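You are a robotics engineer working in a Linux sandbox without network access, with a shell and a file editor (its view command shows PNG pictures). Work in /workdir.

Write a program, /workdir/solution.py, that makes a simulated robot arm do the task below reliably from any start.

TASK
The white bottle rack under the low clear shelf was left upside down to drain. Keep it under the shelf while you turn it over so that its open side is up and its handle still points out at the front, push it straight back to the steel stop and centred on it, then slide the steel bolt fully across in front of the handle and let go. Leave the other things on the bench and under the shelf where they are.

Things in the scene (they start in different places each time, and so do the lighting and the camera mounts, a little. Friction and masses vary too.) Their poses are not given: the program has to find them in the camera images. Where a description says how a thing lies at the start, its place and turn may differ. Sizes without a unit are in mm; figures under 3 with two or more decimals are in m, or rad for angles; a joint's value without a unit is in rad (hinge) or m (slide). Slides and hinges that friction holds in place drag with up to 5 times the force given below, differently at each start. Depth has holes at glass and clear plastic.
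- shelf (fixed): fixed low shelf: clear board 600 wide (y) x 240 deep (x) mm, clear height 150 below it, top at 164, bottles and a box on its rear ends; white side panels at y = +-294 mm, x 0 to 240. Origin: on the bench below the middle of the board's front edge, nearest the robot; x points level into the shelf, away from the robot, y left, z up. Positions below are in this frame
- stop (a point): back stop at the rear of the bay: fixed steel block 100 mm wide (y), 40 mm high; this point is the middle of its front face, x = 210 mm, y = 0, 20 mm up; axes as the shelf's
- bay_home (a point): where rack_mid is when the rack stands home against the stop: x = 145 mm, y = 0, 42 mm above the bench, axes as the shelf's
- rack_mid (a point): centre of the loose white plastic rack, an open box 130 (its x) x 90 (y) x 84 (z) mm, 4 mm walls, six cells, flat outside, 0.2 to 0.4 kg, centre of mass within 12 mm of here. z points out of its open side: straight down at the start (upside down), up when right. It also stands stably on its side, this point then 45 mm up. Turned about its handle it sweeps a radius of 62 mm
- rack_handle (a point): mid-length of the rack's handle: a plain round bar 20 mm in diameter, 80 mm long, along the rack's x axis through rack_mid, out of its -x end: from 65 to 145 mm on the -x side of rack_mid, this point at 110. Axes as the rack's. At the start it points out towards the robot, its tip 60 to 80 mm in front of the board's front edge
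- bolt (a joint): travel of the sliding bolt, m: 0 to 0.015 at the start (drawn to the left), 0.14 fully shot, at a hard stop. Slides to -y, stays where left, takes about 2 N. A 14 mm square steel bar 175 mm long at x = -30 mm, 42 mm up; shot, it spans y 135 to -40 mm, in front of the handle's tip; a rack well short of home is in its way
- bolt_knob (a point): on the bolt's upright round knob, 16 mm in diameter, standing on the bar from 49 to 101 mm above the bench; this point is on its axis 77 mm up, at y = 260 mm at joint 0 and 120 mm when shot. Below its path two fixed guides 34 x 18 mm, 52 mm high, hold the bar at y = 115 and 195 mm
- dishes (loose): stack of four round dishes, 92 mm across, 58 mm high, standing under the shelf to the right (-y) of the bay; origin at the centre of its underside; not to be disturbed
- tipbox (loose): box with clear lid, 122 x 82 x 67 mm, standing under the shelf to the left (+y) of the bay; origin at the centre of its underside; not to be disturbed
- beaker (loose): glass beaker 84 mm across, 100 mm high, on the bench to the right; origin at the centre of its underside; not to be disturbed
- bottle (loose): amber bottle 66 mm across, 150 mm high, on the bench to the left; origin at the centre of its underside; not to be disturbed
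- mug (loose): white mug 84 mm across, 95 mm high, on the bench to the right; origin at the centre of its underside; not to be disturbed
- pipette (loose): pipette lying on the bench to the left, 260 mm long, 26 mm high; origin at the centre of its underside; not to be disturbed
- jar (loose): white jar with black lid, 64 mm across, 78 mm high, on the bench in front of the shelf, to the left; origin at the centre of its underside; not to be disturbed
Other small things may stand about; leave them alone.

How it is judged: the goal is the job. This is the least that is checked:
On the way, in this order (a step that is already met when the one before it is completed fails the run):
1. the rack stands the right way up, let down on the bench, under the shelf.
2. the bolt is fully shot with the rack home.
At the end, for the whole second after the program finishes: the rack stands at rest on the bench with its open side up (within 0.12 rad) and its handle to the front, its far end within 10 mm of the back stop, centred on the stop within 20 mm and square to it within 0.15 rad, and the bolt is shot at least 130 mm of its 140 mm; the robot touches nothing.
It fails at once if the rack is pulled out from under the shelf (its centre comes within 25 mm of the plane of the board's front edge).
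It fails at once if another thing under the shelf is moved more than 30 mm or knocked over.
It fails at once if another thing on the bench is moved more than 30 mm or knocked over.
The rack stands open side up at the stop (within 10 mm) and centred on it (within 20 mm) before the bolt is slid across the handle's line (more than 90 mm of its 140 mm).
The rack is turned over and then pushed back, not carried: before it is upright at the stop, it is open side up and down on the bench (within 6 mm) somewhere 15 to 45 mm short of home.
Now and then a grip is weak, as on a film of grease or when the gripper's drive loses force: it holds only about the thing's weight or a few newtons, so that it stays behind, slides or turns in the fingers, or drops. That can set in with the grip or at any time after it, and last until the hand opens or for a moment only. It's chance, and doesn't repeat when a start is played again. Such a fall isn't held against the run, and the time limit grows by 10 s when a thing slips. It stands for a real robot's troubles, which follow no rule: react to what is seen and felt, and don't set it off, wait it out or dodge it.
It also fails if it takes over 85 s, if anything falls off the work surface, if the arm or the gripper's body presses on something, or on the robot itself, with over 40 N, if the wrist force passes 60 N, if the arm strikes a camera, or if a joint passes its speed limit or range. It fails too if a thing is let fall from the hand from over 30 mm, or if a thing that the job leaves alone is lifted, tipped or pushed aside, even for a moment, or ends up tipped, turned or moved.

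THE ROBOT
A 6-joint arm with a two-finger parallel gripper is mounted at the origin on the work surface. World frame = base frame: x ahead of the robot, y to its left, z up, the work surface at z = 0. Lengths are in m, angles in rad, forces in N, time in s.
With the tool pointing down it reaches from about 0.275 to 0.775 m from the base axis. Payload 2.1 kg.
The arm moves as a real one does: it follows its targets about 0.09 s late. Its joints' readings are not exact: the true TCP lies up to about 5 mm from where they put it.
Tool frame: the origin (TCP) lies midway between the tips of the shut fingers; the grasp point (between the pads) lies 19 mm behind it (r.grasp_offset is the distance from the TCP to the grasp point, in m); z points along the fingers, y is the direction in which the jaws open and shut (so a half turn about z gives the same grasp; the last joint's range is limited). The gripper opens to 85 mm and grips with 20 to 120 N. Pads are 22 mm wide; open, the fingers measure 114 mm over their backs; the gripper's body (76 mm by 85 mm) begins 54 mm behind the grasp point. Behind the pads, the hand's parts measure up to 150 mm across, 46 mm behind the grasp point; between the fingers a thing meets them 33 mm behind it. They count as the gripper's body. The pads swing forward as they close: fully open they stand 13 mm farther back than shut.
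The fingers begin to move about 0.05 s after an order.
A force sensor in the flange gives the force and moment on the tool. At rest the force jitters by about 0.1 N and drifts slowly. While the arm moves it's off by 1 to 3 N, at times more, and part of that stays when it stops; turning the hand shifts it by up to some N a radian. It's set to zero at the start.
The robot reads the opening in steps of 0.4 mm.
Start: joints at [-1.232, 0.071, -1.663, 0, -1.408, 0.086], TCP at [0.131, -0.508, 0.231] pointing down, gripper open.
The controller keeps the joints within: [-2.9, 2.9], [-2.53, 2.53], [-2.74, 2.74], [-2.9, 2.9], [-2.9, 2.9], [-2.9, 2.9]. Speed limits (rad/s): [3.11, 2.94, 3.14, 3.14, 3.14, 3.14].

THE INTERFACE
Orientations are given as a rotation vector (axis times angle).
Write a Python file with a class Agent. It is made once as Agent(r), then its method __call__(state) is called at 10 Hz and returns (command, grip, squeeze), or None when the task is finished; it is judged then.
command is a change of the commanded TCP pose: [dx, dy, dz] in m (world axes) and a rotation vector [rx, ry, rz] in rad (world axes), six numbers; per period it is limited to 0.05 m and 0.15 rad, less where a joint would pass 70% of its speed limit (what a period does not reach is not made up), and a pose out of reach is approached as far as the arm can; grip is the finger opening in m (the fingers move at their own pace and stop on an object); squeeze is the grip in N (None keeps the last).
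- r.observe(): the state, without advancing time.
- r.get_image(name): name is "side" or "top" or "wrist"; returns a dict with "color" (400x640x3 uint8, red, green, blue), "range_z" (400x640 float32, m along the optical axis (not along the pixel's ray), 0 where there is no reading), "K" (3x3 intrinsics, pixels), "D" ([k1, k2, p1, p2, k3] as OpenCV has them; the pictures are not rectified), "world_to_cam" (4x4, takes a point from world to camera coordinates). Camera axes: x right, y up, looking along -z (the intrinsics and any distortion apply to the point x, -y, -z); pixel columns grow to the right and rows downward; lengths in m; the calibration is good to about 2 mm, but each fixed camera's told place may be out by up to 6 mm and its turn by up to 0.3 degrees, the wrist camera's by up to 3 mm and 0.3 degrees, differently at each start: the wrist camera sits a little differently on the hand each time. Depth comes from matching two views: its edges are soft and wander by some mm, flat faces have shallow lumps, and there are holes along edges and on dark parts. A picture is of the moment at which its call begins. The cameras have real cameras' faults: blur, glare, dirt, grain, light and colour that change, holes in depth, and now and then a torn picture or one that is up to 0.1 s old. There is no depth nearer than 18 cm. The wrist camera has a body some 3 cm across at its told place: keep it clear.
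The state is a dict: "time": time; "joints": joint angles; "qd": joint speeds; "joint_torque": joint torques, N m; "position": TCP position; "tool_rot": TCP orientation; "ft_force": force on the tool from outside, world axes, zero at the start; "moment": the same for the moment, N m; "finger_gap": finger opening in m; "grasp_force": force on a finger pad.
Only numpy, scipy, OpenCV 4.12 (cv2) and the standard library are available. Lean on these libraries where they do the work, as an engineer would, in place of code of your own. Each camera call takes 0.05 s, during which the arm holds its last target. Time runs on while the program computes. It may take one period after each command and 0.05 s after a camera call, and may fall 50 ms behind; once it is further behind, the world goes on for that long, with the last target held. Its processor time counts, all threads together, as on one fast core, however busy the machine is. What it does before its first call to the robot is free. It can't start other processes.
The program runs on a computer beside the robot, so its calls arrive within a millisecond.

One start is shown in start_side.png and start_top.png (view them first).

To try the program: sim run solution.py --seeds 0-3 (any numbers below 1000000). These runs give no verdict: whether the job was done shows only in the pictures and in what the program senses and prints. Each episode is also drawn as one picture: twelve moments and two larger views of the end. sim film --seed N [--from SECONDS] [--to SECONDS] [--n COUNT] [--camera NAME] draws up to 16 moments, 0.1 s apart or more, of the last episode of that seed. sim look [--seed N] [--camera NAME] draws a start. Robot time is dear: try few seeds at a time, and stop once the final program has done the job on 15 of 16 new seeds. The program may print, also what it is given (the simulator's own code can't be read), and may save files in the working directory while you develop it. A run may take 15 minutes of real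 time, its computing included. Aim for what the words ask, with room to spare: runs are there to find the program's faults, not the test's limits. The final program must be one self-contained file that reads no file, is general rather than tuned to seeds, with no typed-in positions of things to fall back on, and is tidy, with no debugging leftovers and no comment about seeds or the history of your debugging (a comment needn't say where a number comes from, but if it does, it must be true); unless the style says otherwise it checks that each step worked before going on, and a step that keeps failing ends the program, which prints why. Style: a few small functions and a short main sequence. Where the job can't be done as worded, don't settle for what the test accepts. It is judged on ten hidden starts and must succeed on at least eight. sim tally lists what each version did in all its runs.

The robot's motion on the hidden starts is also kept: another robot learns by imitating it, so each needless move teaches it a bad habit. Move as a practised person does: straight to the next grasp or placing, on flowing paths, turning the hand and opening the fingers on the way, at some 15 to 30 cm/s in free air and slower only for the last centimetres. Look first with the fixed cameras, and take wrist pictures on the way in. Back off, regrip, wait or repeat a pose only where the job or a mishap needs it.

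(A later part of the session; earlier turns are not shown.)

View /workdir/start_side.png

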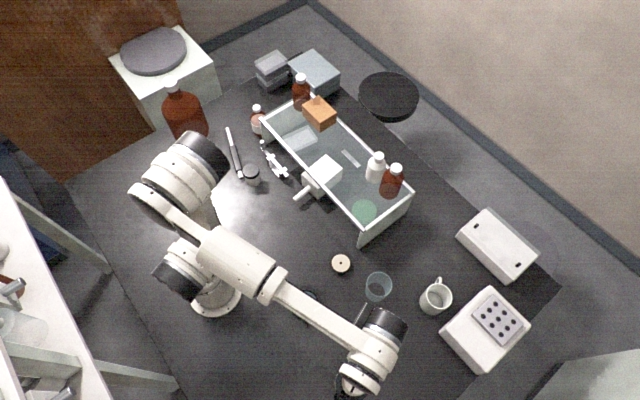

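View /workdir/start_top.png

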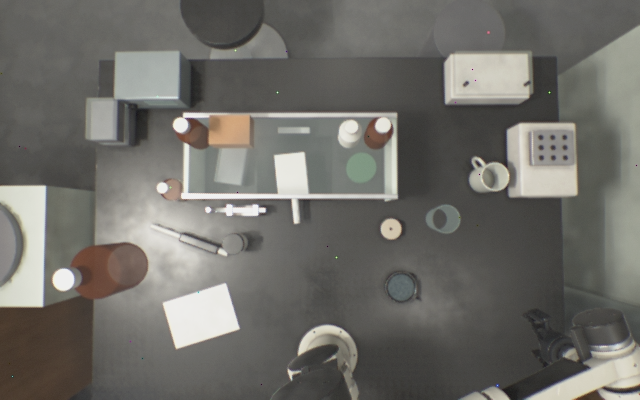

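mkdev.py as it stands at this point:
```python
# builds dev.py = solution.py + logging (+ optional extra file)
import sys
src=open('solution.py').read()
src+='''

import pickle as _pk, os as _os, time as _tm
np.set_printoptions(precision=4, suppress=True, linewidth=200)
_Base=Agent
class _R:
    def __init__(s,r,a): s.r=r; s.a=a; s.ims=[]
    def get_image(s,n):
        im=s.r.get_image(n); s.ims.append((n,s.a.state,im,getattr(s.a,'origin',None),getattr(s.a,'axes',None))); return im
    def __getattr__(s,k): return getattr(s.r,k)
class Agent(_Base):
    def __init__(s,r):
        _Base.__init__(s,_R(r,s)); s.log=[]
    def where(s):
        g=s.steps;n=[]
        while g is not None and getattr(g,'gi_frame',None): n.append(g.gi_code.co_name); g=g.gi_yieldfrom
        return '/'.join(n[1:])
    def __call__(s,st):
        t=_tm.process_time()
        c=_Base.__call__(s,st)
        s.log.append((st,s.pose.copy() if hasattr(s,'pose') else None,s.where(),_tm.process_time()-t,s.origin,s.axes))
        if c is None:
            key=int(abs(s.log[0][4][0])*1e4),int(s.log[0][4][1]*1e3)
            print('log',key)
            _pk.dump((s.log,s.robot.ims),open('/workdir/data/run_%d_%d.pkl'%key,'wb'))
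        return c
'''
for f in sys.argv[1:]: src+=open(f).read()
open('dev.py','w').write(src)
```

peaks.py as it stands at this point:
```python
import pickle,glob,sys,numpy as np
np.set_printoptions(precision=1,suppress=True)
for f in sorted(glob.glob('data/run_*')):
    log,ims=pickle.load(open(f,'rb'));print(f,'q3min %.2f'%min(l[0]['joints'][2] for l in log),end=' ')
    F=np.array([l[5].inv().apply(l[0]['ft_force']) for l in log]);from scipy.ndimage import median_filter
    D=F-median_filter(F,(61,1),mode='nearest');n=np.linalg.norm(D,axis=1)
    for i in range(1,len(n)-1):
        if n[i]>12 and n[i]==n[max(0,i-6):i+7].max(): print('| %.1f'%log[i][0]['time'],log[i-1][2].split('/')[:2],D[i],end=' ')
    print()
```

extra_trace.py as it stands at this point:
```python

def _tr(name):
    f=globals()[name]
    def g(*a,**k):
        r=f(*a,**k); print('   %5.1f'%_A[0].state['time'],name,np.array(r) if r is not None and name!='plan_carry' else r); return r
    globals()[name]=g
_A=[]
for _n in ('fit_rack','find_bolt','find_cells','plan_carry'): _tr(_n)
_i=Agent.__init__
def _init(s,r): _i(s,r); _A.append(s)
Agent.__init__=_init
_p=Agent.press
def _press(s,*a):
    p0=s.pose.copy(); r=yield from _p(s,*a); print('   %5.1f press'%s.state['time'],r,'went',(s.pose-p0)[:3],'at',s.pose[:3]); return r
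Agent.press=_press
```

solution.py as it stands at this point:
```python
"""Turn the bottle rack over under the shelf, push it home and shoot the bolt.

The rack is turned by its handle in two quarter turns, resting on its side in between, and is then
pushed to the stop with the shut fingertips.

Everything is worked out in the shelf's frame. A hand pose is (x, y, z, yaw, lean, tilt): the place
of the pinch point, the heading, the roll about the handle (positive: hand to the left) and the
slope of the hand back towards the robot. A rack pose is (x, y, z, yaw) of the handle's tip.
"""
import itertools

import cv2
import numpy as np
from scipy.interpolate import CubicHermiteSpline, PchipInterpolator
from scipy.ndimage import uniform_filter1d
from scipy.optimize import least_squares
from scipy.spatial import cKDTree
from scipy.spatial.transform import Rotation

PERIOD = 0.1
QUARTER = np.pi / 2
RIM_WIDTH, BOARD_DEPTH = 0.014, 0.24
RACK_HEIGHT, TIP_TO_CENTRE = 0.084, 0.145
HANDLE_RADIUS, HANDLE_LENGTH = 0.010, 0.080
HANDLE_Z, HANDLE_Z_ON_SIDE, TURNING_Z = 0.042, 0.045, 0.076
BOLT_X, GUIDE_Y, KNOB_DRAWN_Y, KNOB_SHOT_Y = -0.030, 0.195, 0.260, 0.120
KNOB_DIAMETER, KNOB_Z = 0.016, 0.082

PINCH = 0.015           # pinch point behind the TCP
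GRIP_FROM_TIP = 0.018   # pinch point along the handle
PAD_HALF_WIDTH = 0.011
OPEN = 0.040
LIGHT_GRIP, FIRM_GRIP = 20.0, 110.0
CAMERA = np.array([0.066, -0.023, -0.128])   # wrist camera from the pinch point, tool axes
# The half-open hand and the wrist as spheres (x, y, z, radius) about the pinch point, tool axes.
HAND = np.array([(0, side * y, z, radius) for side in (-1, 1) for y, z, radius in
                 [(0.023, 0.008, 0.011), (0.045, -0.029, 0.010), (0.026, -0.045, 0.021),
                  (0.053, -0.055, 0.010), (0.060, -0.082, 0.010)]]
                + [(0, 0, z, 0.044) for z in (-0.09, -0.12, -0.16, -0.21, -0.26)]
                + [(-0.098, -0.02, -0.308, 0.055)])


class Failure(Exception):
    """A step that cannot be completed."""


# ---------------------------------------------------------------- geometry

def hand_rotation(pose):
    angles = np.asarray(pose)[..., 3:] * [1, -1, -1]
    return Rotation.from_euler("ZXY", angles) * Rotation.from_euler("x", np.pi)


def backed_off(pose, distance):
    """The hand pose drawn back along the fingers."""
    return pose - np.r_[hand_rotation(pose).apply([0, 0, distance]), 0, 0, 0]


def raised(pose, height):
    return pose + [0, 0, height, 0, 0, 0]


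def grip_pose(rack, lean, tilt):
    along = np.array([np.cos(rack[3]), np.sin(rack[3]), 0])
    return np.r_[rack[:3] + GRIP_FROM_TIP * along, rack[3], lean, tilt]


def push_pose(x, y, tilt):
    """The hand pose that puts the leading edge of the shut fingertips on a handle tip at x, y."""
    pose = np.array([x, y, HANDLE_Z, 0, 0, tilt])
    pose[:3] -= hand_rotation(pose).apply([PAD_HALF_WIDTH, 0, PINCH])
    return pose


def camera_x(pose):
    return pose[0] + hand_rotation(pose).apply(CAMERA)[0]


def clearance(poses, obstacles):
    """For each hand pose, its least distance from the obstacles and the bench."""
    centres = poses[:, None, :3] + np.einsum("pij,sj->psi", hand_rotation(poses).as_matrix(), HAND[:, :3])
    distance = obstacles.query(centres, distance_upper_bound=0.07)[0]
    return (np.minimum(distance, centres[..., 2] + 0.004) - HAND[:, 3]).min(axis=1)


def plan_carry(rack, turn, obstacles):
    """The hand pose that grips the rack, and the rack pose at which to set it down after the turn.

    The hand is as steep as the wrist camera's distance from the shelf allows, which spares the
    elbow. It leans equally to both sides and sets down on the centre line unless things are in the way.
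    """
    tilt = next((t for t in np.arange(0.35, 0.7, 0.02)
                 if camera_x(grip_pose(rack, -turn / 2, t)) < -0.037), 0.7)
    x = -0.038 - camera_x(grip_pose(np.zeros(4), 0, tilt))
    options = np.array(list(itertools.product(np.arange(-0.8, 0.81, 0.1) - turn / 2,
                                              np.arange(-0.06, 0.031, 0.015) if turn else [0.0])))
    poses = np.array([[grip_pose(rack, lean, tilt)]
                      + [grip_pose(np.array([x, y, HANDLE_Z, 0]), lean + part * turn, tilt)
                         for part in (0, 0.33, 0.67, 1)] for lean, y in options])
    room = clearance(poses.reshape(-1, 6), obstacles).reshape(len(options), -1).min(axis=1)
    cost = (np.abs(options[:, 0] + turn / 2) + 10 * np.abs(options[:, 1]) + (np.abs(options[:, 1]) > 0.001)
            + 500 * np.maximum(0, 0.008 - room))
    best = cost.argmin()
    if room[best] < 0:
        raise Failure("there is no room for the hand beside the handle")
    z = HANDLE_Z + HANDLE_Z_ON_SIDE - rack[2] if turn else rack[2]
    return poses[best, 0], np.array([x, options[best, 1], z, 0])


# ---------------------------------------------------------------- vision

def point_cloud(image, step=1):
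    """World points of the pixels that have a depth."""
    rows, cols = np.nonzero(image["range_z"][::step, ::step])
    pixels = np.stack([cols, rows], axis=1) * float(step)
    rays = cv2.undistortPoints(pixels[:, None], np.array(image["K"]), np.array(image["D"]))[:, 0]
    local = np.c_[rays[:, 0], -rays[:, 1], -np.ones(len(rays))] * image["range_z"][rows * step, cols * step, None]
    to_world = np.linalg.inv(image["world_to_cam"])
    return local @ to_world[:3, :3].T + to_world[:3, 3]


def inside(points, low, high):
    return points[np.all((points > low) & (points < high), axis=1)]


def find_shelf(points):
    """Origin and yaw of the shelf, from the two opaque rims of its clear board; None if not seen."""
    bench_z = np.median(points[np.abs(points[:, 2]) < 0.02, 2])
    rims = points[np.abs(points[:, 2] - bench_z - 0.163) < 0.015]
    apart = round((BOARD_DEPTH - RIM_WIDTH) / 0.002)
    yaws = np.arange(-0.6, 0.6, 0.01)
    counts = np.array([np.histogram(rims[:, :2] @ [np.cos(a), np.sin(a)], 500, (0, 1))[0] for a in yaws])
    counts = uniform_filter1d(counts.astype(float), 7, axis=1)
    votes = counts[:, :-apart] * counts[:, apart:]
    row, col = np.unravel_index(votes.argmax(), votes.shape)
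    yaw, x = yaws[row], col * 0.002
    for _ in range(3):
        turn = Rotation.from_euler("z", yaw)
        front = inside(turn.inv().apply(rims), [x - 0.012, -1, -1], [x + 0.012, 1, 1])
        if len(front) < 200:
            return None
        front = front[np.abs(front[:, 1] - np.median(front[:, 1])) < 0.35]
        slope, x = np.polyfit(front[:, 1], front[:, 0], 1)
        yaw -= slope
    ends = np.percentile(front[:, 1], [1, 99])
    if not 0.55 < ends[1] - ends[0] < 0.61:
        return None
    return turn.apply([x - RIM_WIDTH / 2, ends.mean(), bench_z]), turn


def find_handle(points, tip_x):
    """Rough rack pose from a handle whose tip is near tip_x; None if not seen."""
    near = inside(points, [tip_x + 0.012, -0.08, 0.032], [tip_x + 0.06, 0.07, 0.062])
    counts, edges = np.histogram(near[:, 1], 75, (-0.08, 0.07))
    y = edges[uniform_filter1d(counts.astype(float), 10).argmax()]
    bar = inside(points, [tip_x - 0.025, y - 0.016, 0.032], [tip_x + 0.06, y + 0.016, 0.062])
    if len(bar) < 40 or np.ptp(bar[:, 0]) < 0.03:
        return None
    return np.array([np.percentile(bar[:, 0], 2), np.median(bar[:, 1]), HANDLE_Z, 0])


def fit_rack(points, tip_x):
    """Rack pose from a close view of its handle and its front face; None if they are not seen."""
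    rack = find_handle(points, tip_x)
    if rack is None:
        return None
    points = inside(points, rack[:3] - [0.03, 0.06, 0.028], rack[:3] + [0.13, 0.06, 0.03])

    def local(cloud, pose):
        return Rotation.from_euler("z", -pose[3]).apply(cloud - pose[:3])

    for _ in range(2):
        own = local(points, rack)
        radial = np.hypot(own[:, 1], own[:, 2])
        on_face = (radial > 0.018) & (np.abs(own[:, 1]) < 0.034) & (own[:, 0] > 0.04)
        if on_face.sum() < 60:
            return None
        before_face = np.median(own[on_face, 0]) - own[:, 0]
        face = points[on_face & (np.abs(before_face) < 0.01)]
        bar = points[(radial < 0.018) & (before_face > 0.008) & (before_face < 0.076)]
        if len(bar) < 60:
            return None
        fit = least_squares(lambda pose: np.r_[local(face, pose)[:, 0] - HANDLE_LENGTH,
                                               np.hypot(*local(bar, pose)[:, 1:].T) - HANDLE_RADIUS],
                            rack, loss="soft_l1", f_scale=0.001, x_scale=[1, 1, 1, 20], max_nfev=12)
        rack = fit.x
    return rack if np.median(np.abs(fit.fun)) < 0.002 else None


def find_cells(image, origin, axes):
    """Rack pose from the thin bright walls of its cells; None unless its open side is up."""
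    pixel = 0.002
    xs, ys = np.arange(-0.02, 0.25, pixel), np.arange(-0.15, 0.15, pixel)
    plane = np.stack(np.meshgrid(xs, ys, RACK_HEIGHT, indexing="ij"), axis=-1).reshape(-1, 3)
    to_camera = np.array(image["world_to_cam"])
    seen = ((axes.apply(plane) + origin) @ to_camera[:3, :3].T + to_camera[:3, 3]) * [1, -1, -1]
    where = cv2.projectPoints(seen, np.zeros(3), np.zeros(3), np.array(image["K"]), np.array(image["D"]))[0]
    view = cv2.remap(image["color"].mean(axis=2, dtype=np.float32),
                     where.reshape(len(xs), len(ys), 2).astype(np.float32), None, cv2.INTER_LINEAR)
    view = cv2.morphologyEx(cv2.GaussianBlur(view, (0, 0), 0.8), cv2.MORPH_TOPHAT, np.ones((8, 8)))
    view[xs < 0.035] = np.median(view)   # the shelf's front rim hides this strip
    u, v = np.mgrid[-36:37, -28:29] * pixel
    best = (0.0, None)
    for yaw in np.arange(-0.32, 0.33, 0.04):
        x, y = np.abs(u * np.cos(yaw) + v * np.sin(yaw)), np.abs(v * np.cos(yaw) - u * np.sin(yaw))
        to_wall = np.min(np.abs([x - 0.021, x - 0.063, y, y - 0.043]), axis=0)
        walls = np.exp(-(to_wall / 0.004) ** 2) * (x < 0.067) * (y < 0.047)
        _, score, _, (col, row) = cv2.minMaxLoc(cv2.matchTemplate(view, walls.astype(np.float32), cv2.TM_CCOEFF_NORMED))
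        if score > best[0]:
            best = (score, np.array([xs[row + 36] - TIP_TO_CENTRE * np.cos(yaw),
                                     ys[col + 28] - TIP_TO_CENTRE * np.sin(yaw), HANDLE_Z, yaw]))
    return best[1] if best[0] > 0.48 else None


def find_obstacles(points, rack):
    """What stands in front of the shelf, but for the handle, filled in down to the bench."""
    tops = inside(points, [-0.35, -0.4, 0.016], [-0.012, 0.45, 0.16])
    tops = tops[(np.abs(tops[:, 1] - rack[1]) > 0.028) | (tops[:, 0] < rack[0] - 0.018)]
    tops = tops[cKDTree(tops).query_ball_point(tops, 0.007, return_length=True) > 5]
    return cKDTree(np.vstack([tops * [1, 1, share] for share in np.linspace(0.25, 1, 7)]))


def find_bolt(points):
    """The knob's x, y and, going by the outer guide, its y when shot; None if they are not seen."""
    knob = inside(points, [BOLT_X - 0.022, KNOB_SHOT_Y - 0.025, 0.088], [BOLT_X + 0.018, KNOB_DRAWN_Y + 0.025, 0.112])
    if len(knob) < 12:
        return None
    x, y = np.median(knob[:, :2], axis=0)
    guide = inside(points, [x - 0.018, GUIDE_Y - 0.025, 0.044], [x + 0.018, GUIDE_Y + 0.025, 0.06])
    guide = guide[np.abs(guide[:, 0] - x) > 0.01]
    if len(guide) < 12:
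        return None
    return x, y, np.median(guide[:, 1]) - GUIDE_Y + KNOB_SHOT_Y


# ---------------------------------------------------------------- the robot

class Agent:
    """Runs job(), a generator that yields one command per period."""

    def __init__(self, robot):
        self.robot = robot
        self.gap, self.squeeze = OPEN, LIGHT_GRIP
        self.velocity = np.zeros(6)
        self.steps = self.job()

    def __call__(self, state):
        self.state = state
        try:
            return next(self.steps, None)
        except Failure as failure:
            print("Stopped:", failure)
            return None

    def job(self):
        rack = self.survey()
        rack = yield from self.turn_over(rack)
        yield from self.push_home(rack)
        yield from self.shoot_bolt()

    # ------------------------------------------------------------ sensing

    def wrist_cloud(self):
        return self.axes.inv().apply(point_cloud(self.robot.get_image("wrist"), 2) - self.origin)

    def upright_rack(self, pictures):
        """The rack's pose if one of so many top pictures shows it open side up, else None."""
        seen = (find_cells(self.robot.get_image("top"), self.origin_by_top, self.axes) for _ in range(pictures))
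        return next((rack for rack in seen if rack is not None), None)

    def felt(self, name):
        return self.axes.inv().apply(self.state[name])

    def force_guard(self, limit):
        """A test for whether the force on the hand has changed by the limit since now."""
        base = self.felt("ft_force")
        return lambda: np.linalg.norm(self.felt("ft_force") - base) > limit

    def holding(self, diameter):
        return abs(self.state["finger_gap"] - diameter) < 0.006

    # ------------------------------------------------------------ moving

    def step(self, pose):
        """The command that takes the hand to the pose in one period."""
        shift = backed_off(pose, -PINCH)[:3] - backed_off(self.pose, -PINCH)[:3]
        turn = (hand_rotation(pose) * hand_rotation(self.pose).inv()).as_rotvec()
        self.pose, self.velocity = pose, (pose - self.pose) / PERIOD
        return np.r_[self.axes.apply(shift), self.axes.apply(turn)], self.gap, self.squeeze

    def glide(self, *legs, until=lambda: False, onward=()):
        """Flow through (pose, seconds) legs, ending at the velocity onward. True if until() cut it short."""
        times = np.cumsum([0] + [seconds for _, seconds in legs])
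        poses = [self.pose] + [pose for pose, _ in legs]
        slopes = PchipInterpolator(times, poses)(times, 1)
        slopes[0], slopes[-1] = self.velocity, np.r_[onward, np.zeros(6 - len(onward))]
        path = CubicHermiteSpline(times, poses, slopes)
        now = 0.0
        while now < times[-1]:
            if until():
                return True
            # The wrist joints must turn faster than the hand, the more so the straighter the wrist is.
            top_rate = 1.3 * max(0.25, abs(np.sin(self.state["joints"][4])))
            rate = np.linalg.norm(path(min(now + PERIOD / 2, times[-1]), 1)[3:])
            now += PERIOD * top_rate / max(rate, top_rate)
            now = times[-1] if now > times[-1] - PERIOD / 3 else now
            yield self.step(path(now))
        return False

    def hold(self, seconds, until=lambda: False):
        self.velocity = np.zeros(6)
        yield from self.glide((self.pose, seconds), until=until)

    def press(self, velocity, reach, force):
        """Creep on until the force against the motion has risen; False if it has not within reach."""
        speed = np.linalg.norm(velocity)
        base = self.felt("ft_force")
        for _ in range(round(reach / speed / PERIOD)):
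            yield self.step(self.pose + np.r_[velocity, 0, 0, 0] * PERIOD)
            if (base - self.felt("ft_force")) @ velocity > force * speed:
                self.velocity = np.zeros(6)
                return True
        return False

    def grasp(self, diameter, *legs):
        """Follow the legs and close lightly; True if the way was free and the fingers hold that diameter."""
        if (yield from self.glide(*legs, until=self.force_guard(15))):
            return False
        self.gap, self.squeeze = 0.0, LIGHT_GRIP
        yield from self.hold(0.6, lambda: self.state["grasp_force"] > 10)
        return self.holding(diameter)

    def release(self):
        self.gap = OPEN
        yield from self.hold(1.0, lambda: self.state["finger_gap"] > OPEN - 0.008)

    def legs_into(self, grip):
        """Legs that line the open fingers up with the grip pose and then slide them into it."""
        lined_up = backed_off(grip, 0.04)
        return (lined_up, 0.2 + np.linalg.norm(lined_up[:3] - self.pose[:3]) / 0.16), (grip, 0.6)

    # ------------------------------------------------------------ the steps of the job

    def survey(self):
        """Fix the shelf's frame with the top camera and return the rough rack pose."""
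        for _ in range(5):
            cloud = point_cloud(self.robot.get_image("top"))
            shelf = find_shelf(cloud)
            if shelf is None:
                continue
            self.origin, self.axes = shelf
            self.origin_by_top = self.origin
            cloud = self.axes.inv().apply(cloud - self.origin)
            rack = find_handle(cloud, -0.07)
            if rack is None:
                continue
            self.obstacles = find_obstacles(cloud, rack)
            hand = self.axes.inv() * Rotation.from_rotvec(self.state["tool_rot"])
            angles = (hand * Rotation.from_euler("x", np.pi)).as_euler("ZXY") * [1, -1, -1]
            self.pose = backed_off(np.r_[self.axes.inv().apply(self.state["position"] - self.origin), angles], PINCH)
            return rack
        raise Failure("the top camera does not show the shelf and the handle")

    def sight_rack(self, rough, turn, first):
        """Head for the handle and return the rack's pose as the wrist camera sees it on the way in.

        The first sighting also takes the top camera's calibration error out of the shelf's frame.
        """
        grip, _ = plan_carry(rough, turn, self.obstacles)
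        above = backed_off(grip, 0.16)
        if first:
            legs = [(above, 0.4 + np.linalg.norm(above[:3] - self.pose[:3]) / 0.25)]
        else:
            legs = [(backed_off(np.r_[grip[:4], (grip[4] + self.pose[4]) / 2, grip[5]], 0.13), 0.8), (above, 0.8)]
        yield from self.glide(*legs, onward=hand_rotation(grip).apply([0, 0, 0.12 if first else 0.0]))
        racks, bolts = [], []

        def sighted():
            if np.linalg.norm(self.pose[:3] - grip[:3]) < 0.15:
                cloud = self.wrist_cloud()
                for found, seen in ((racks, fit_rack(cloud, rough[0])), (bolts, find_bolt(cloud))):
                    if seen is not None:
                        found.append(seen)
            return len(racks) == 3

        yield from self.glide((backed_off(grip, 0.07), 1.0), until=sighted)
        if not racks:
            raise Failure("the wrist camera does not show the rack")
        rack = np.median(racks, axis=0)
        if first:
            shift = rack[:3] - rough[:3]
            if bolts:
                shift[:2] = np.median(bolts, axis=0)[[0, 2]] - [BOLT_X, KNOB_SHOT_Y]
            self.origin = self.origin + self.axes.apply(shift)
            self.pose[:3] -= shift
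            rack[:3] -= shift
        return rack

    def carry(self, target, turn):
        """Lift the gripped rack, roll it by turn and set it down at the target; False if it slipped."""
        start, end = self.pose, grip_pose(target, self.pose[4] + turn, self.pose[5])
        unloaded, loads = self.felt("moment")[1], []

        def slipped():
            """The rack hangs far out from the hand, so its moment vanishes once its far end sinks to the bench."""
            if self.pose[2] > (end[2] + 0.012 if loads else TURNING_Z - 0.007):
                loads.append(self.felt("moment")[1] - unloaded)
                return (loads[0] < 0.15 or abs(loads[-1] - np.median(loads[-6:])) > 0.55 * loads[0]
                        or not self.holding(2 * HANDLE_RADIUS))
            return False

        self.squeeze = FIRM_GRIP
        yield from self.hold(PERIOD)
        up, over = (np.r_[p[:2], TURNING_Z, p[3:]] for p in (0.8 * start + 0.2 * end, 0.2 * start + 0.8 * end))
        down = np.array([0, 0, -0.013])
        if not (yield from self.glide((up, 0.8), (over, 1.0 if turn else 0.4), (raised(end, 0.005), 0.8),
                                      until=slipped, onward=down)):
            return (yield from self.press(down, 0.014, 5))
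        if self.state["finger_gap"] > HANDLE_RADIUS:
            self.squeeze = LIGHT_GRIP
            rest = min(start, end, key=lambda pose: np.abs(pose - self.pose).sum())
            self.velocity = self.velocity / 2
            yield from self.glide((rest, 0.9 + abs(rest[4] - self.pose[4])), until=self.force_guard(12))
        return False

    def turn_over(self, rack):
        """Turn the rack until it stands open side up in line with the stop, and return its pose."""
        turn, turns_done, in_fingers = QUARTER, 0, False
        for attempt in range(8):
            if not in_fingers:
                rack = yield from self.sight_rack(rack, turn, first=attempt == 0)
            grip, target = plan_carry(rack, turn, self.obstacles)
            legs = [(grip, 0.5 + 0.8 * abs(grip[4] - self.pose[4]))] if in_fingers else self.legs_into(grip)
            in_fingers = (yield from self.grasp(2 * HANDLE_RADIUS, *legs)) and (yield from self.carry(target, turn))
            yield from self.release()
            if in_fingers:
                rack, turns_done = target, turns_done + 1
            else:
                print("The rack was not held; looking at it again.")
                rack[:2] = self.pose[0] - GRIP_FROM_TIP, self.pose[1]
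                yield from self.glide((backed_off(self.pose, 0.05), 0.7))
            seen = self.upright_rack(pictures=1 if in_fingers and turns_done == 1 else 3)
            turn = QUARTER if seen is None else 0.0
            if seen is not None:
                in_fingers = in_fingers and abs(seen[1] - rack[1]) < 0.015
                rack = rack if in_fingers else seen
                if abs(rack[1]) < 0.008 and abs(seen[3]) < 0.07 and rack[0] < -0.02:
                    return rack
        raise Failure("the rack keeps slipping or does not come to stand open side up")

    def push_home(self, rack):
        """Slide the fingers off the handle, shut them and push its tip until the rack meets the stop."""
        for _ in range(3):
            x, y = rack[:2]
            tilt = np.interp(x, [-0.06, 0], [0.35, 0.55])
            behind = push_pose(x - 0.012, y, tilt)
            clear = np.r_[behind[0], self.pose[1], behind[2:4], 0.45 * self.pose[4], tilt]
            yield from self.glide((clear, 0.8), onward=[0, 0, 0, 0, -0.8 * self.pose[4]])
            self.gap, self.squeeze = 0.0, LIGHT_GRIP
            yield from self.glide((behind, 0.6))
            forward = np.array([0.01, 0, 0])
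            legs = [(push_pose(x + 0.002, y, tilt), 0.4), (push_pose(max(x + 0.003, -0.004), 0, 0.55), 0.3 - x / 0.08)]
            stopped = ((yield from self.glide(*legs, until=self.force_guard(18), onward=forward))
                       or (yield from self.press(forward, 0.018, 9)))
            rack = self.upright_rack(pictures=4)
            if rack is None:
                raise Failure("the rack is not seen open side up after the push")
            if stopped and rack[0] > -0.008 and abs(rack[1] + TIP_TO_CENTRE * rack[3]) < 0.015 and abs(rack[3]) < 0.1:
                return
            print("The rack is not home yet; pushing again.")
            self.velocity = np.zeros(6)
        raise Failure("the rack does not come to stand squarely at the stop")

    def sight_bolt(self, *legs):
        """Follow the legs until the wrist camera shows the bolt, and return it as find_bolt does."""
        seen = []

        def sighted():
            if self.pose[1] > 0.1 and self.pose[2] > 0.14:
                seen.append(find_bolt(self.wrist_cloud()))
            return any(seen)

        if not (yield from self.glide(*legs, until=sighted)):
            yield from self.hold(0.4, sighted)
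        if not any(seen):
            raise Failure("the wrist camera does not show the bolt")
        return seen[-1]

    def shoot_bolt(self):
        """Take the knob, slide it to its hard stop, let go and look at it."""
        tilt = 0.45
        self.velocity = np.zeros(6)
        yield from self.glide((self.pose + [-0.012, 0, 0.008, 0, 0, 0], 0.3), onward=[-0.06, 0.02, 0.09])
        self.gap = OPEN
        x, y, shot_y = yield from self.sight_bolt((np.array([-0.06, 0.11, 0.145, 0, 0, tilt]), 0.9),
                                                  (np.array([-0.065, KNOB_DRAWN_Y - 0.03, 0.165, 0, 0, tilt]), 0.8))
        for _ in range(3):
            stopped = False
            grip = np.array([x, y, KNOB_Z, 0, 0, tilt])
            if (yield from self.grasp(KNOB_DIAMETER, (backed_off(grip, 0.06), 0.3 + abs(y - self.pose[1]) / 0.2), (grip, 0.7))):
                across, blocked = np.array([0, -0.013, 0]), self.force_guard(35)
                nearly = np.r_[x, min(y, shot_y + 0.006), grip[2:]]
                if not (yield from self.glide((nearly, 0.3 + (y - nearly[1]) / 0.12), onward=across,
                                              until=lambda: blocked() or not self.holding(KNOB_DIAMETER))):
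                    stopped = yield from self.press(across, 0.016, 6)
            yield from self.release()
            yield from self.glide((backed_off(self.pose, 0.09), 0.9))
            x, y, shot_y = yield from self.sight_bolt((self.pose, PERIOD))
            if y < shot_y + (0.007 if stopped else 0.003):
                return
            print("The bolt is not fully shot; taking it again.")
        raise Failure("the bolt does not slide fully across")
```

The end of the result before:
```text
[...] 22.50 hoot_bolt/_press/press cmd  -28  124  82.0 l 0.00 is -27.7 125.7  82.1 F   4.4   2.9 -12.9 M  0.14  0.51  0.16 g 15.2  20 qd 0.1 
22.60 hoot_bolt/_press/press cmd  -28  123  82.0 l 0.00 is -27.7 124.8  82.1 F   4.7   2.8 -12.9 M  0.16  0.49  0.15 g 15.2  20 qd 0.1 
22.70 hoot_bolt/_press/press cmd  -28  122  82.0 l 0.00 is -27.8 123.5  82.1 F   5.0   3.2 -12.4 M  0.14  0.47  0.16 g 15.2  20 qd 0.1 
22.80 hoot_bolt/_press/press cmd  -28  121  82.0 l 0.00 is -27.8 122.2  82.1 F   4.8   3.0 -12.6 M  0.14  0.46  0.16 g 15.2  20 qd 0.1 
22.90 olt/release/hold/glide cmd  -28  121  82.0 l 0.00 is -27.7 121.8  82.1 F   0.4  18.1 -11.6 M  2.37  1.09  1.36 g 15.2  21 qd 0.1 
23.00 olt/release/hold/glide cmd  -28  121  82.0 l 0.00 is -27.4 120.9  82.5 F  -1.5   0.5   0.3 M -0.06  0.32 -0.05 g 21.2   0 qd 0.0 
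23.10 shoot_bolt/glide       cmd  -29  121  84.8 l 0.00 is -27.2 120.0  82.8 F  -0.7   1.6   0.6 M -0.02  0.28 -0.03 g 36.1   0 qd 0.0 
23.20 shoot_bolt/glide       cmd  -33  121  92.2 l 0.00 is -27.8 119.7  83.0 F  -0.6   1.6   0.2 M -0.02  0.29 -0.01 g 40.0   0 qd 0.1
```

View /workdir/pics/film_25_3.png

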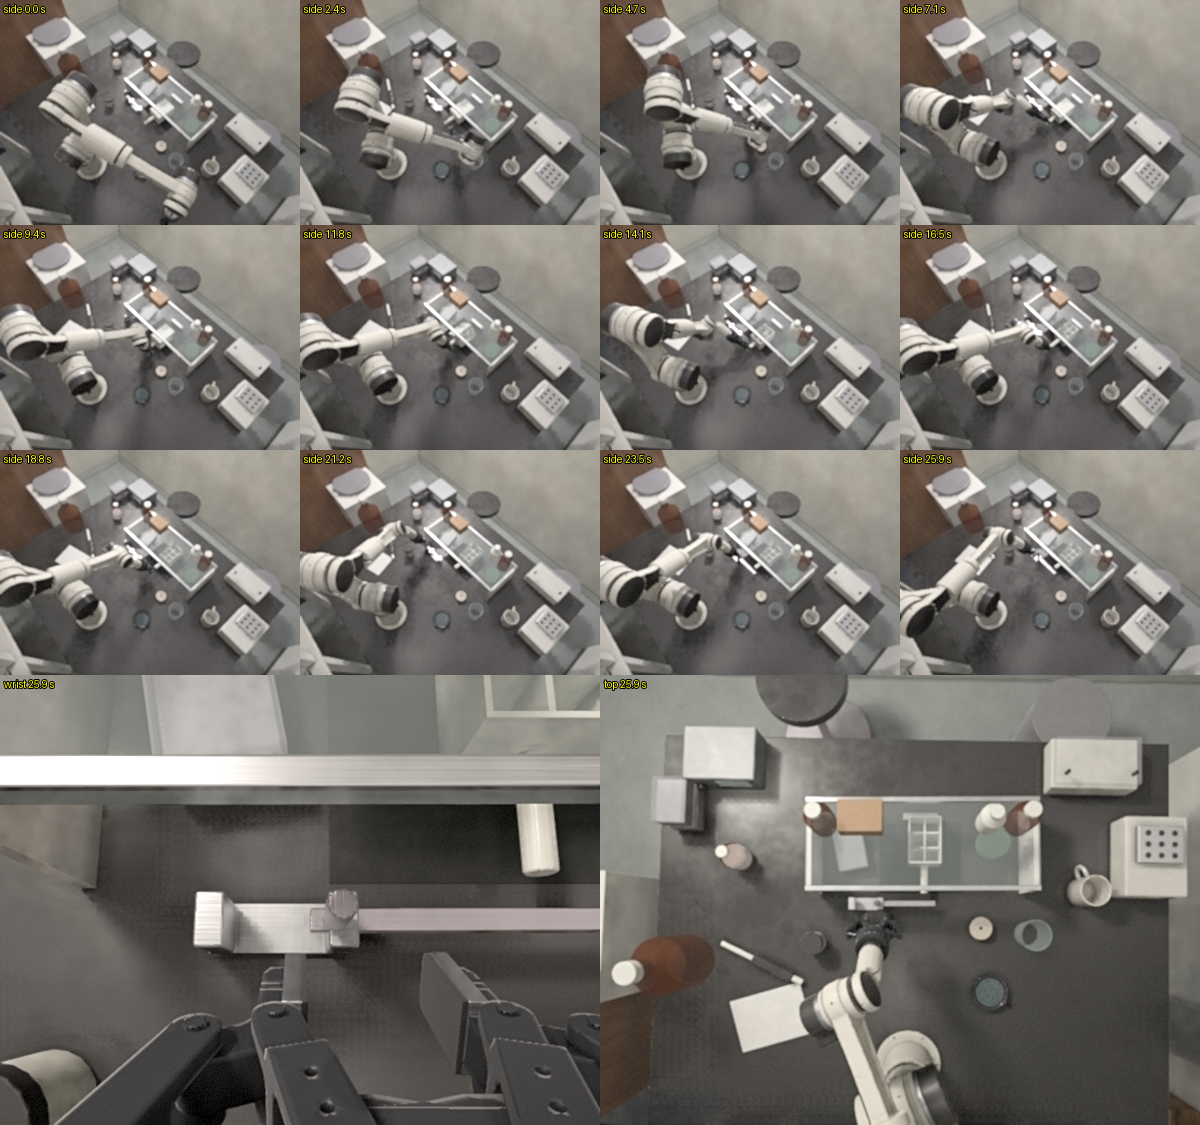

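```bash
cd /workdir; cat > v10.py <<'E'
from solution import *
import pickle,glob
np.set_printoptions(precision=4,suppress=True,linewidth=200)
log,ims=pickle.load(open('data/run_4567_-139.pkl','rb'))
print([(round(l[0]['time'],1),l[2].split('/')[0][:5],round(l[1][4],2),round(l[0]['joints'][2],2)) for l in log if l[0]['joints'][2]<-2.67])
def rect(image,origin,axes,z,xs,ys):
    plane = np.stack(np.meshgrid(xs, ys, z, indexing="ij"), axis=-1).reshape(-1, 3)
    T = np.array(image["world_to_cam"])
    seen = ((axes.apply(plane) + origin) @ T[:3, :3].T + T[:3, 3]) * [1, -1, -1]
    w = cv2.projectPoints(seen, np.zeros(3), np.zeros(3), np.array(image["K"]), np.array(image["D"]))[0]
    return cv2.remap(image["color"].mean(axis=2, dtype=np.float32),w.reshape(len(xs), len(ys), 2).astype(np.float32), None, cv2.INTER_LINEAR)
o_=[]
for sd in list(range(12))+[33,46,51,35,37]:
    d=pickle.load(open('data/s%d.pkl'%sd,'rb'));o,ax=find_shelf(point_cloud(d['top']))
    xs,ys=np.arange(.18,.25,.001),np.arange(-.09,.09,.001)
    v=rect(d['top'],o,ax,.04,xs,ys);t=np.zeros((32,120),np.float32);t[8:24,10:110]=1
    _,sc,_,(c,r)=cv2.minMaxLoc(cv2.matchTemplate(v,t,cv2.TM_CCOEFF_NORMED));print(sd,'stop front',round(xs[r+8],3),'y',round(ys[c+60],3),round(sc,2))
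    o_.append(cv2.resize(v,None,fx=2,fy=2))
o_.append(o_[0]*0);cv2.imwrite('pics/k.png',np.vstack([np.hstack(o_[i:i+3]) for i in range(0,18,3)]))
for f in sorted(glob.glob('data/run_*')):
    log,ims=pickle.load(open(f,'rb'));print(f)
    for n,st,im,oo,ax in ims:
        if n!='wrist': continue
        p=ax.inv().apply(point_cloud(im,2)-log[-1][4])
        k=inside(p,[-.055,.095,.08],[-.012,.285,.115]);zt=np.percentile(k[:,2],85);k=k[k[:,2]>zt-.003];x=np.median(k[:,0])
        g=inside(p,[x-.019,.17,.04],[x+.019,.22,.062]);g=g[abs(g[:,0]-x)>.009];zg=np.percentile(g[:,2],85);g=g[g[:,2]>zg-.003]
        print('  %.1f'%st['time'],len(k),np.median(k,0),len(g),np.percentile(g[:,1],[3,97]).mean().round(4),np.median(g[:,1]).round(4),zg.round(4),np.array(find_bolt(p)))
E
python3 v10.py
```

View /workdir/pics/k.png

```text
[(13.9, 'push_', np.float64(0.42), np.float64(-2.69)), (14.0, 'push_', np.float64(0.35), np.float64(-2.72)), (14.1, 'push_', np.float64(0.28), np.float64(-2.73)), (14.2, 'push_', np.float64(0.2), np.float64(-2.73)), (14.3, 'push_', np.float64(0.13), np.float64(-2.73)), (14.4, 'push_', np.float64(0.06), np.float64(-2.71)), (14.5, 'push_', np.float64(0.02), np.float64(-2.68))]
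0 stop front 0.21 y 0.001 0.88
1 stop front 0.209 y -0.003 0.86
2 stop front 0.213 y 0.004 0.87
3 stop front 0.212 y 0.0 0.89
4 stop front 0.209 y 0.003 0.86
5 stop front 0.211 y 0.003 0.87
6 stop front 0.209 y 0.0 0.84
7 stop front 0.213 y 0.0 0.87
8 stop front 0.21 y 0.0 0.88
9 stop front 0.211 y -0.005 0.85
10 stop front 0.21 y -0.002 0.89
11 stop front 0.209 y 0.003 0.7
33 stop front 0.21 y -0.001 0.87
46 stop front 0.21 y 0.001 0.88
51 stop front 0.211 y 0.002 0.89
35 stop front 0.21 y 0.0 0.87
37 stop front 0.211 y 0.002 0.88
data/run_4567_-139.pkl
  2.0 23 [-0.0305  0.2542  0.0986] 30 0.1984 0.1984 0.0506 [-0.0302  0.2526  0.1203]
  2.2 23 [-0.0286  0.2527  0.0992] 37 0.1974 0.1955 0.0506 [-0.0301  0.252   0.1196]
  2.4 24 [-0.0289  0.2539  0.0995] 27 0.1996 0.1951 0.0506 [-0.0289  0.2523  0.1194]
  18.9 207 [-0.027   0.2532  0.0986] 173 0.1971 0.1969 0.0507 [-0.0276  0.2514  0.1211]
  24.0 144 [-0.0261  0.1238  0.0998] 146 0.1972 0.1973 0.051 [-0.0261  0.1232  0.1215]
data/run_4906_-27.pkl
  2.6 22 [-0.03    0.2567  0.0987] 37 0.1999 0.1958 0.0517 [-0.0301  0.2551  0.1206]
  2.8 23 [-0.03    0.2556  0.0989] 22 0.1976 0.1975 0.0522 [-0.03    0.2549  0.1193]
  2.9 24 [-0.0294  0.2582  0.0991] 33 0.1986 0.1984 0.0515 [-0.0294  0.2555  0.1188]
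  19.4 203 [-0.027   0.26    0.0992] 175 0.2004 0.2001 0.0515 [-0.0271  0.2579  0.1245]
  24.6 135 [-0.0259  0.1274  0.1004] 148 0.2007 0.2008 0.0519 [-0.0268  0.1273  0.1249]
data/run_4911_83.pkl
  2.8 17 [-0.0295  0.2612  0.0987] 38 0.1989 0.1979 0.0513 [-0.0308  0.2605  0.12  ]
  2.9 18 [-0.029   0.262   0.0997] 35 0.1989 0.1986 0.0511 [-0.0296  0.2606  0.121 ]
  3.0 25 [-0.0295  0.2609  0.0991] 37 0.1986 0.1975 0.0509 [-0.03    0.2599  0.1198]
  19.9 206 [-0.0269  0.2629  0.0978] 176 0.1992 0.1987 0.0498 [-0.027   0.2616  0.1237]
  25.2 140 [-0.0255  0.1254  0.0989] 144 0.1992 0.199 0.0501 [-0.0264  0.1254  0.1235]
data/run_5367_-41.pkl
  2.6 22 [-0.0298  0.2574  0.0989] 33 0.1994 0.2004 0.0504 [-0.0304  0.2542  0.1218]
  2.8 22 [-0.0299  0.2559  0.0989] 34 0.1995 0.1979 0.0508 [-0.0302  0.2543  0.1196]
  3.0 26 [-0.0299  0.2561  0.0997] 34 0.1996 0.1985 0.0512 [-0.0297  0.2542  0.1191]
  19.4 208 [-0.0271  0.2547  0.0989] 177 0.1966 0.1964 0.0509 [-0.0271  0.2529  0.1212]
  24.6 137 [-0.0254  0.1233  0.0998] 139 0.1971 0.1973 0.0507 [-0.0256  0.1225  0.1222]
[ WARN:0@1.158] global loadsave.cpp:1063 imwrite_ Unsupported depth image for selected encoder is fallbacked to CV_8U.
```

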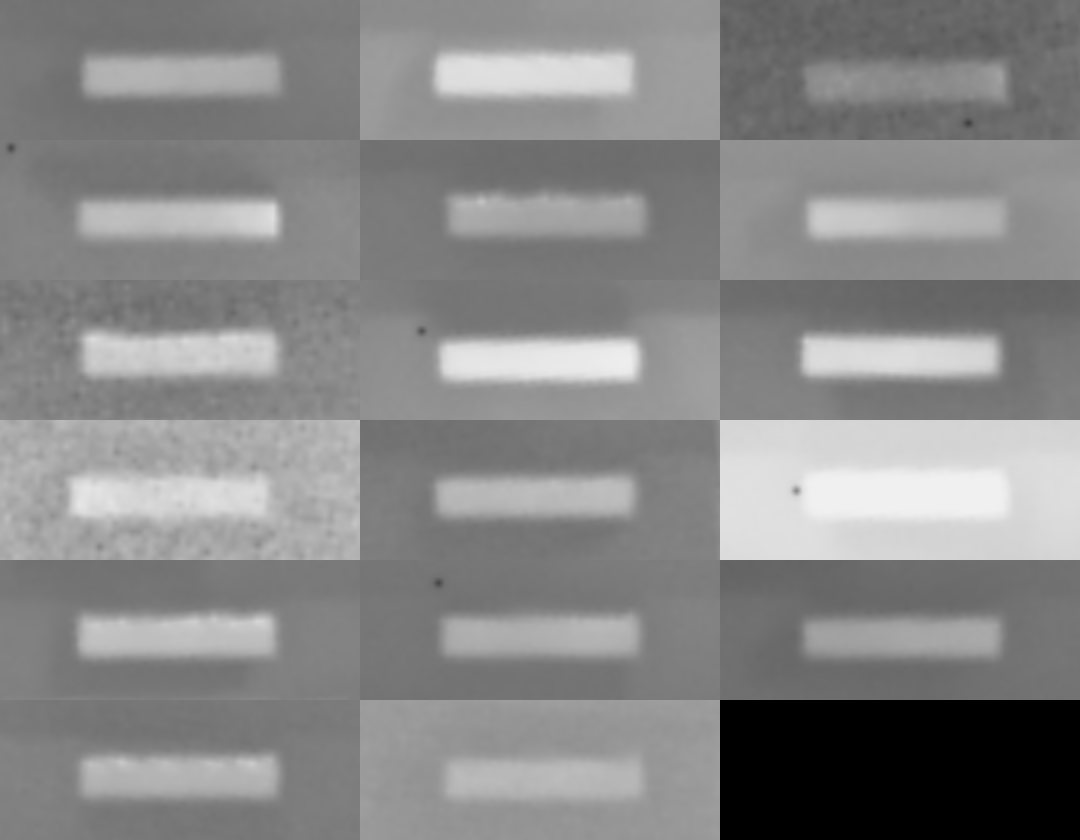

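```bash
cd /workdir; python3 - <<'E'
s=open('solution.py').read()
def rep(a,b):
    global s
    assert s.count(a)==1,a
    s=s.replace(a,b)
rep('''RACK_HEIGHT, TIP_TO_CENTRE = 0.084, 0.145
''','''TIP_TO_CENTRE = 0.145
CELL_WALLS_Z = 0.068    # middle of the bright upper part of the upright rack's walls
''')
rep("np.meshgrid(xs, ys, RACK_HEIGHT,","np.meshgrid(xs, ys, CELL_WALLS_Z,")
rep('''def camera_x(''','''def centre_y(rack):
    return rack[1] + TIP_TO_CENTRE * np.sin(rack[3])


def camera_x(''')
a=s.index('def find_bolt');b=s.index('# ---------------------------------------------------------------- the robot')
s=s[:a]+'''def top_centre(points):
    """x, y of the middle of the highest face among the points."""
    return np.median(points[points[:, 2] > np.percentile(points[:, 2], 85) - 0.003, :2], axis=0)


def find_bolt(points):
    """The knob's x, y and, going by the outer guide, its y when shot; None if they are not seen."""
    knob = inside(points, [BOLT_X - 0.025, KNOB_SHOT_Y - 0.025, 0.085], [BOLT_X + 0.018, KNOB_DRAWN_Y + 0.025, 0.115])
    if len(knob) < 12:
        return None
    x, y = top_centre(knob)
    guide = inside(points, [x - 0.019, GUIDE_Y - 0.03, 0.04], [x + 0.019, GUIDE_Y + 0.025, 0.062])
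    guide = guide[np.abs(guide[:, 0] - x) > 0.009]
    if len(guide) < 12:
        return None
    return x, y, top_centre(guide)[1] - GUIDE_Y + KNOB_SHOT_Y


'''+s[b:]
rep('''    def upright_rack(self, pictures):
        """The rack's pose if one of so many top pictures shows it open side up, else None."""
        seen = (find_cells(self.robot.get_image("top"), self.origin_by_top, self.axes) for _ in range(pictures))
''','''    def upright_rack(self, pictures, lifted=0.0):
        """The rack's pose if one of so many top pictures shows it open side up, else None."""
        origin = self.origin_by_top + [0, 0, lifted]
        seen = (find_cells(self.robot.get_image("top"), origin, self.axes) for _ in range(pictures))
''')
a=s.index('    def press(');b=s.index('    def grasp(')
s=s[:a]+'''    def press(self, velocity, reach):
        """Creep on until a firm contact shows in the wrist's moment; False if none does within reach."""
        base = self.felt("moment")
        for _ in range(round(reach / np.linalg.norm(velocity) / PERIOD)):
            yield self.step(self.pose + np.r_[velocity, 0, 0, 0] * PERIOD)
            if np.linalg.norm(self.felt("moment") - base) > 0.55:
                self.velocity = np.zeros(6)
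                return True
        return False

'''+s[b:]
rep('''        down = np.array([0, 0, -0.013])
        if not (yield from self.glide((up, 0.8), (over, 1.0 if turn else 0.4), (raised(end, 0.005), 0.8),
                                      until=slipped, onward=down)):
            return (yield from self.press(down, 0.014, 5))
''','''        if not (yield from self.glide((up, 0.8), (over, 1.0 if turn else 0.4), (raised(end, 0.018), 0.6),
                                      until=slipped, onward=[0, 0, -0.035])):
            seen = self.upright_rack(pictures=1, lifted=0.02)
            if seen is not None:
                end[1] += np.clip(target[1] - centre_y(seen), -0.015, 0.015)
            down = np.array([0, 0, -0.013])
            if not (yield from self.glide((raised(end, 0.005), 0.5), until=slipped, onward=down)):
                return (yield from self.press(down, 0.014))
''')
rep('''            if in_fingers:
                rack, turns_done = target, turns_done + 1
            else:
                print("The rack was not held; looking at it again.")
                rack[:2] = self.pose[0] - GRIP_FROM_TIP, self.pose[1]
''','''            rack = np.array([self.pose[0] - GRIP_FROM_TIP, self.pose[1], target[2], self.pose[3]])
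            if in_fingers:
                turns_done += 1
            else:
                print("The rack was not held; looking at it again.")
''')
rep('''abs(seen[1] - rack[1]) < 0.015''','''abs(seen[1] - rack[1]) < 0.025''')
rep('''if abs(rack[1]) < 0.008 and abs(seen[3]) < 0.07 and rack[0] < -0.02:''','''if abs(centre_y(seen)) < 0.01 and abs(seen[3]) < 0.07:''')
rep("[-0.06, 0], [0.35, 0.55]","[-0.06, 0], [0.22, 0.55]")
rep('''(push_pose(max(x + 0.003, -0.004), 0, 0.55), 0.3 - x / 0.08)]''','''(push_pose(max(x + 0.003, -0.001), y, 0.55), 0.3 + abs(x) / 0.08)]''')
rep('''(yield from self.press(forward, 0.018, 9)))
''','''(yield from self.press(forward, 0.016)))
            yield self.step(self.pose - [0.004, 0, 0, 0, 0, 0])
''')
rep("abs(rack[1] + TIP_TO_CENTRE * rack[3]) < 0.015","abs(centre_y(rack)) < 0.017")
rep('''        self.velocity = np.zeros(6)
        yield from self.glide((self.pose + [-0.012, 0, 0.008, 0, 0, 0], 0.3)''','''        yield from self.glide((self.pose + [-0.012, 0, 0.008, 0, 0, 0], 0.3)''')
rep("self.press(across, 0.016, 6)","self.press(across, 0.016)")
open('solution.py','w').write(s)
E
sed -i "s/for _n in ('fit_rack','find_bolt','find_cells','plan_carry')/for _n in ('find_cells','plan_carry','find_bolt')/" extra_trace.py
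rm data/run_*; python3 mkdev.py extra_trace.py; for s in 33 46 2 9; do sim run dev.py --seeds $s & done > out.txt; wait; cat out.txt; python3 peaks.py
```

```text
seed 2: ran (25.85 s)
  peaks (forces smoothed over 0.04 s; joint_speed as a share of its limit): {'wrist_N': 22.5, 'joint_speed': 0.55}
  printed:
         0.0 plan_carry (array([-0.0476,  0.0248,  0.042 ,  0.    , -0.7854,  0.41  ]), array([-0.0655,  0.    ,  0.045 ,  0.    ]))
         2.0 find_bolt [-0.0428  0.2503  0.1204]
         2.2 find_bolt [-0.0434  0.2488  0.1181]
         2.4 find_bolt [-0.0419  0.25    0.1161]
         2.4 plan_carry (array([-0.0473,  0.0304,  0.042 , -0.0959, -0.7854,  0.35  ]), array([-0.0741,  0.    ,  0.045 ,  0.    ]))
         6.5 find_cells None
         7.5 press True went [ 0.      0.     -0.0065] at [-0.0561  0.      0.0435]
         7.8 find_cells None
         7.8 plan_carry (array([-0.0561,  0.    ,  0.045 ,  0.    , -0.7854,  0.35  ]), array([-0.0741,  0.    ,  0.042 ,  0.    ]))
        12.8 find_cells [-0.081  0.002  0.042 -0.   ]
        13.8 press True went [ 0.      0.     -0.0052] at [-0.0561 -0.002   0.0418]
        13.9 find_cells [-0.079 -0.002  0.042 -0.   ]
        18.0 press True went [0.01 0.   0.  ] at [-0.0082 -0.002   0.049 ]
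        18.1 find_cells [-0.0009  0.0018  0.042  -0.04  ]
        19.4 find_bolt [-0.0277  0.2515  0.1202]
        23.4 press True went [ 0.     -0.0078  0.    ] at [-0.0277  0.1184  0.082 ]
        24.5 find_bolt [-0.0261  0.1217  0.1194]
    log (4567, -139)
seed 9: ran (25.85 s)
  peaks (forces smoothed over 0.04 s; joint_speed as a share of its limit): {'wrist_N': 21.32, 'joint_speed': 0.61}
  printed:
         0.0 plan_carry (array([-0.0482,  0.0093,  0.042 ,  0.    , -0.7854,  0.41  ]), array([-0.0655,  0.    ,  0.045 ,  0.    ]))
         2.5 find_bolt [-0.0405  0.2445  0.1085]
         2.7 find_bolt [-0.0402  0.2442  0.1076]
         2.9 find_bolt [-0.0422  0.2444  0.1071]
         2.9 plan_carry (array([-0.0488,  0.0154,  0.042 ,  0.1011, -0.7854,  0.47  ]), array([-0.0569,  0.    ,  0.045 ,  0.    ]))
         7.1 find_cells None
         8.1 press True went [ 0.      0.     -0.0052] at [-0.0389  0.      0.0448]
         8.2 find_cells None
         8.2 plan_carry (array([-0.0389,  0.    ,  0.045 ,  0.    , -0.7854,  0.47  ]), array([-0.0569,  0.    ,  0.042 ,  0.    ]))
        13.6 find_cells [-0.063 -0.01   0.042 -0.   ]
        14.6 press True went [ 0.      0.     -0.0052] at [-0.0389  0.01    0.0418]
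        14.8 find_cells [-0.063  0.     0.042 -0.   ]
        18.1 press True went [0.005 0.    0.   ] at [-0.0132  0.01    0.049 ]
        18.2 find_cells [-0.003  0.     0.042 -0.   ]
        19.4 find_bolt [-0.029   0.2591  0.1209]
        23.4 press True went [ 0.     -0.0052  0.    ] at [-0.029   0.1217  0.082 ]
        24.5 find_bolt [-0.0283  0.1231  0.122 ]
    log (4726, 27)
seed 2 drawn, picture: /workdir/pics/film_26_2.png
1 run
seed 46: ran (26.2 s, 0.05 s of it while the program computed)
  peaks (forces smoothed over 0.04 s; joint_speed as a share of its limit): {'wrist_N': 28.73, 'joint_speed': 0.62}
  printed:
         0.0 plan_carry (array([-0.0433, -0.0335,  0.042 ,  0.    , -0.4854,  0.45  ]), array([-0.0598,  0.    ,  0.045 ,  0.    ]))
         2.2 find_bolt [-0.033   0.2584  0.1191]
         2.4 find_bolt [-0.0328  0.2571  0.1192]
         2.5 find_bolt [-0.0326  0.2576  0.118 ]
         2.5 plan_carry (array([-0.044 , -0.0303,  0.042 ,  0.0731, -0.5854,  0.49  ]), array([-0.054,  0.   ,  0.045,  0.   ]))
         6.8 find_cells None
         7.9 press True went [ 0.      0.     -0.0065] at [-0.036   0.      0.0435]
         8.1 find_cells None
         8.1 plan_carry (array([-0.036 ,  0.    ,  0.045 ,  0.    , -0.7854,  0.49  ]), array([-0.054,  0.   ,  0.042,  0.   ]))
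        13.9 find_cells [-0.0609 -0.0022  0.042  -0.04  ]
        14.7 press True went [ 0.      0.     -0.0026] at [-0.036   0.008   0.0444]
        14.9 find_cells [-0.0629  0.0058  0.042  -0.04  ]
        18.1 press True went [0.004 0.    0.   ] at [-0.0142  0.008   0.049 ]
        18.2 find_cells [-0.0029  0.0038  0.042  -0.04  ]
        19.5 find_bolt [-0.0277  0.2598  0.1215]
        23.8 press True went [ 0.     -0.0091  0.    ] at [-0.0277  0.1184  0.082 ]
        24.9 find_bolt [-0.0271  0.1227  0.1215]
    log (4722, -88)
seed 9 drawn, picture: /workdir/pics/film_29_9.png
1 run
seed 46 drawn, picture: /workdir/pics/film_27_46.png
1 run
seed 33: ran (42.75 s)
  peaks (forces smoothed over 0.04 s; joint_speed as a share of its limit): {'wrist_N': 42.95, 'joint_speed': 0.59}
  printed:
         0.0 plan_carry (array([-0.0461, -0.0115,  0.042 ,  0.    , -0.7854,  0.43  ]), array([-0.0626, -0.06  ,  0.045 ,  0.    ]))
         3.0 find_bolt [-0.0291  0.2406  0.1115]
         3.1 find_bolt [-0.0289  0.2417  0.113 ]
         3.2 find_bolt [-0.0294  0.2419  0.1124]
         3.2 plan_carry (array([-0.0507, -0.0064,  0.042 ,  0.0147, -0.7854,  0.39  ]), array([-0.0684, -0.06  ,  0.045 ,  0.    ]))
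         7.5 find_cells None
         8.4 press True went [ 0.      0.     -0.0052] at [-0.0504 -0.06    0.0448]
         8.7 find_cells None
         8.7 plan_carry (array([-0.0504, -0.06  ,  0.045 ,  0.    , -0.7854,  0.39  ]), array([-0.0684, -0.06  ,  0.042 ,  0.    ]))
        13.8 find_cells [-0.077 -0.066  0.042 -0.   ]
        14.8 press True went [ 0.      0.     -0.0052] at [-0.0504 -0.054   0.0418]
        14.9 find_cells [-0.075 -0.06   0.042 -0.   ]
        14.9 plan_carry (array([-0.0504, -0.054 ,  0.042 ,  0.    , -0.    ,  0.39  ]), array([-0.0684,  0.    ,  0.042 ,  0.    ]))
    The rack was not held; looking at it again.
        18.0 find_cells [-0.0749 -0.0542  0.042  -0.04  ]
        18.0 plan_carry (array([-0.0569, -0.0549,  0.042 , -0.04  , -0.    ,  0.35  ]), array([-0.0741,  0.    ,  0.042 ,  0.    ]))
        19.9 find_bolt None
        20.1 find_bolt None
        20.2 find_bolt None
        20.2 plan_carry (array([-0.0519, -0.0491,  0.0419, -0.0371, -0.    ,  0.39  ]), array([-0.0684,  0.    ,  0.0419,  0.    ]))
    The rack was not held; looking at it again.
        24.2 find_cells [-0.0709 -0.0502  0.042  -0.04  ]
        24.2 plan_carry (array([-0.0529, -0.0509,  0.042 , -0.04  , -0.    ,  0.39  ]), array([-0.0684,  0.    ,  0.042 ,  0.    ]))
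        26.1 find_bolt None
        26.3 find_bolt None
        26.4 find_bolt None
        26.4 plan_carry (array([-0.047 , -0.0475,  0.0419, -0.0222, -0.    ,  0.43  ]), array([-0.0626,  0.    ,  0.0419,  0.    ]))
        29.9 find_cells [-0.067 -0.006  0.042 -0.   ]
        31.4 press True went [ 0.      0.     -0.0117] at [-0.0446  0.006   0.0352]
        31.6 find_cells [-0.065  0.002  0.042 -0.   ]
        34.9 press True went [0.004 0.    0.   ] at [-0.0142  0.006   0.049 ]
        35.0 find_cells [-0.003  0.002  0.042 -0.   ]
        36.2 find_bolt [-0.0284  0.251   0.122 ]
        40.3 press True went [ 0.     -0.0091  0.    ] at [-0.0284  0.1189  0.082 ]
        41.4 find_bolt [-0.0272  0.1232  0.1223]
    log (4533, 118)
seed 33 drawn, picture: /workdir/pics/film_28_33.png
1 run
data/run_4533_118.pkl q3min -2.63 | 16.4 ['turn_over', 'carry'] [-5.6 -8.5 11.6] | 23.3 ['turn_over', 'carry'] [-11.3   2.7  13.9] | 31.4 ['turn_over', 'carry'] [-23.7  -2.   32.7] | 34.9 ['push_home', '_press'] [-31.3   1.8  19.8] | 39.6 ['shoot_bolt', 'glide'] [  3.    6.5 -17.7] | 40.3 ['shoot_bolt', '_press'] [  1.2  12.  -17.2] 
data/run_4567_-139.pkl q3min -2.61 | 22.6 ['shoot_bolt', 'glide'] [  4.9   1.2 -14. ] | 23.4 ['shoot_bolt', '_press'] [  0.2  18.  -11.9] 
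data/run_4722_-88.pkl q3min -2.68 | 18.1 ['push_home', '_press'] [-18.2  -1.5  12.4] | 23.8 ['shoot_bolt', '_press'] [-19.7  15.5  14.1] 
data/run_4726_27.pkl q3min -2.64 | 18.1 ['push_home', '_press'] [-11.4   1.2   7.7] | 23.4 ['shoot_bolt', '_press'] [-16.6  11.5   5.4]
```

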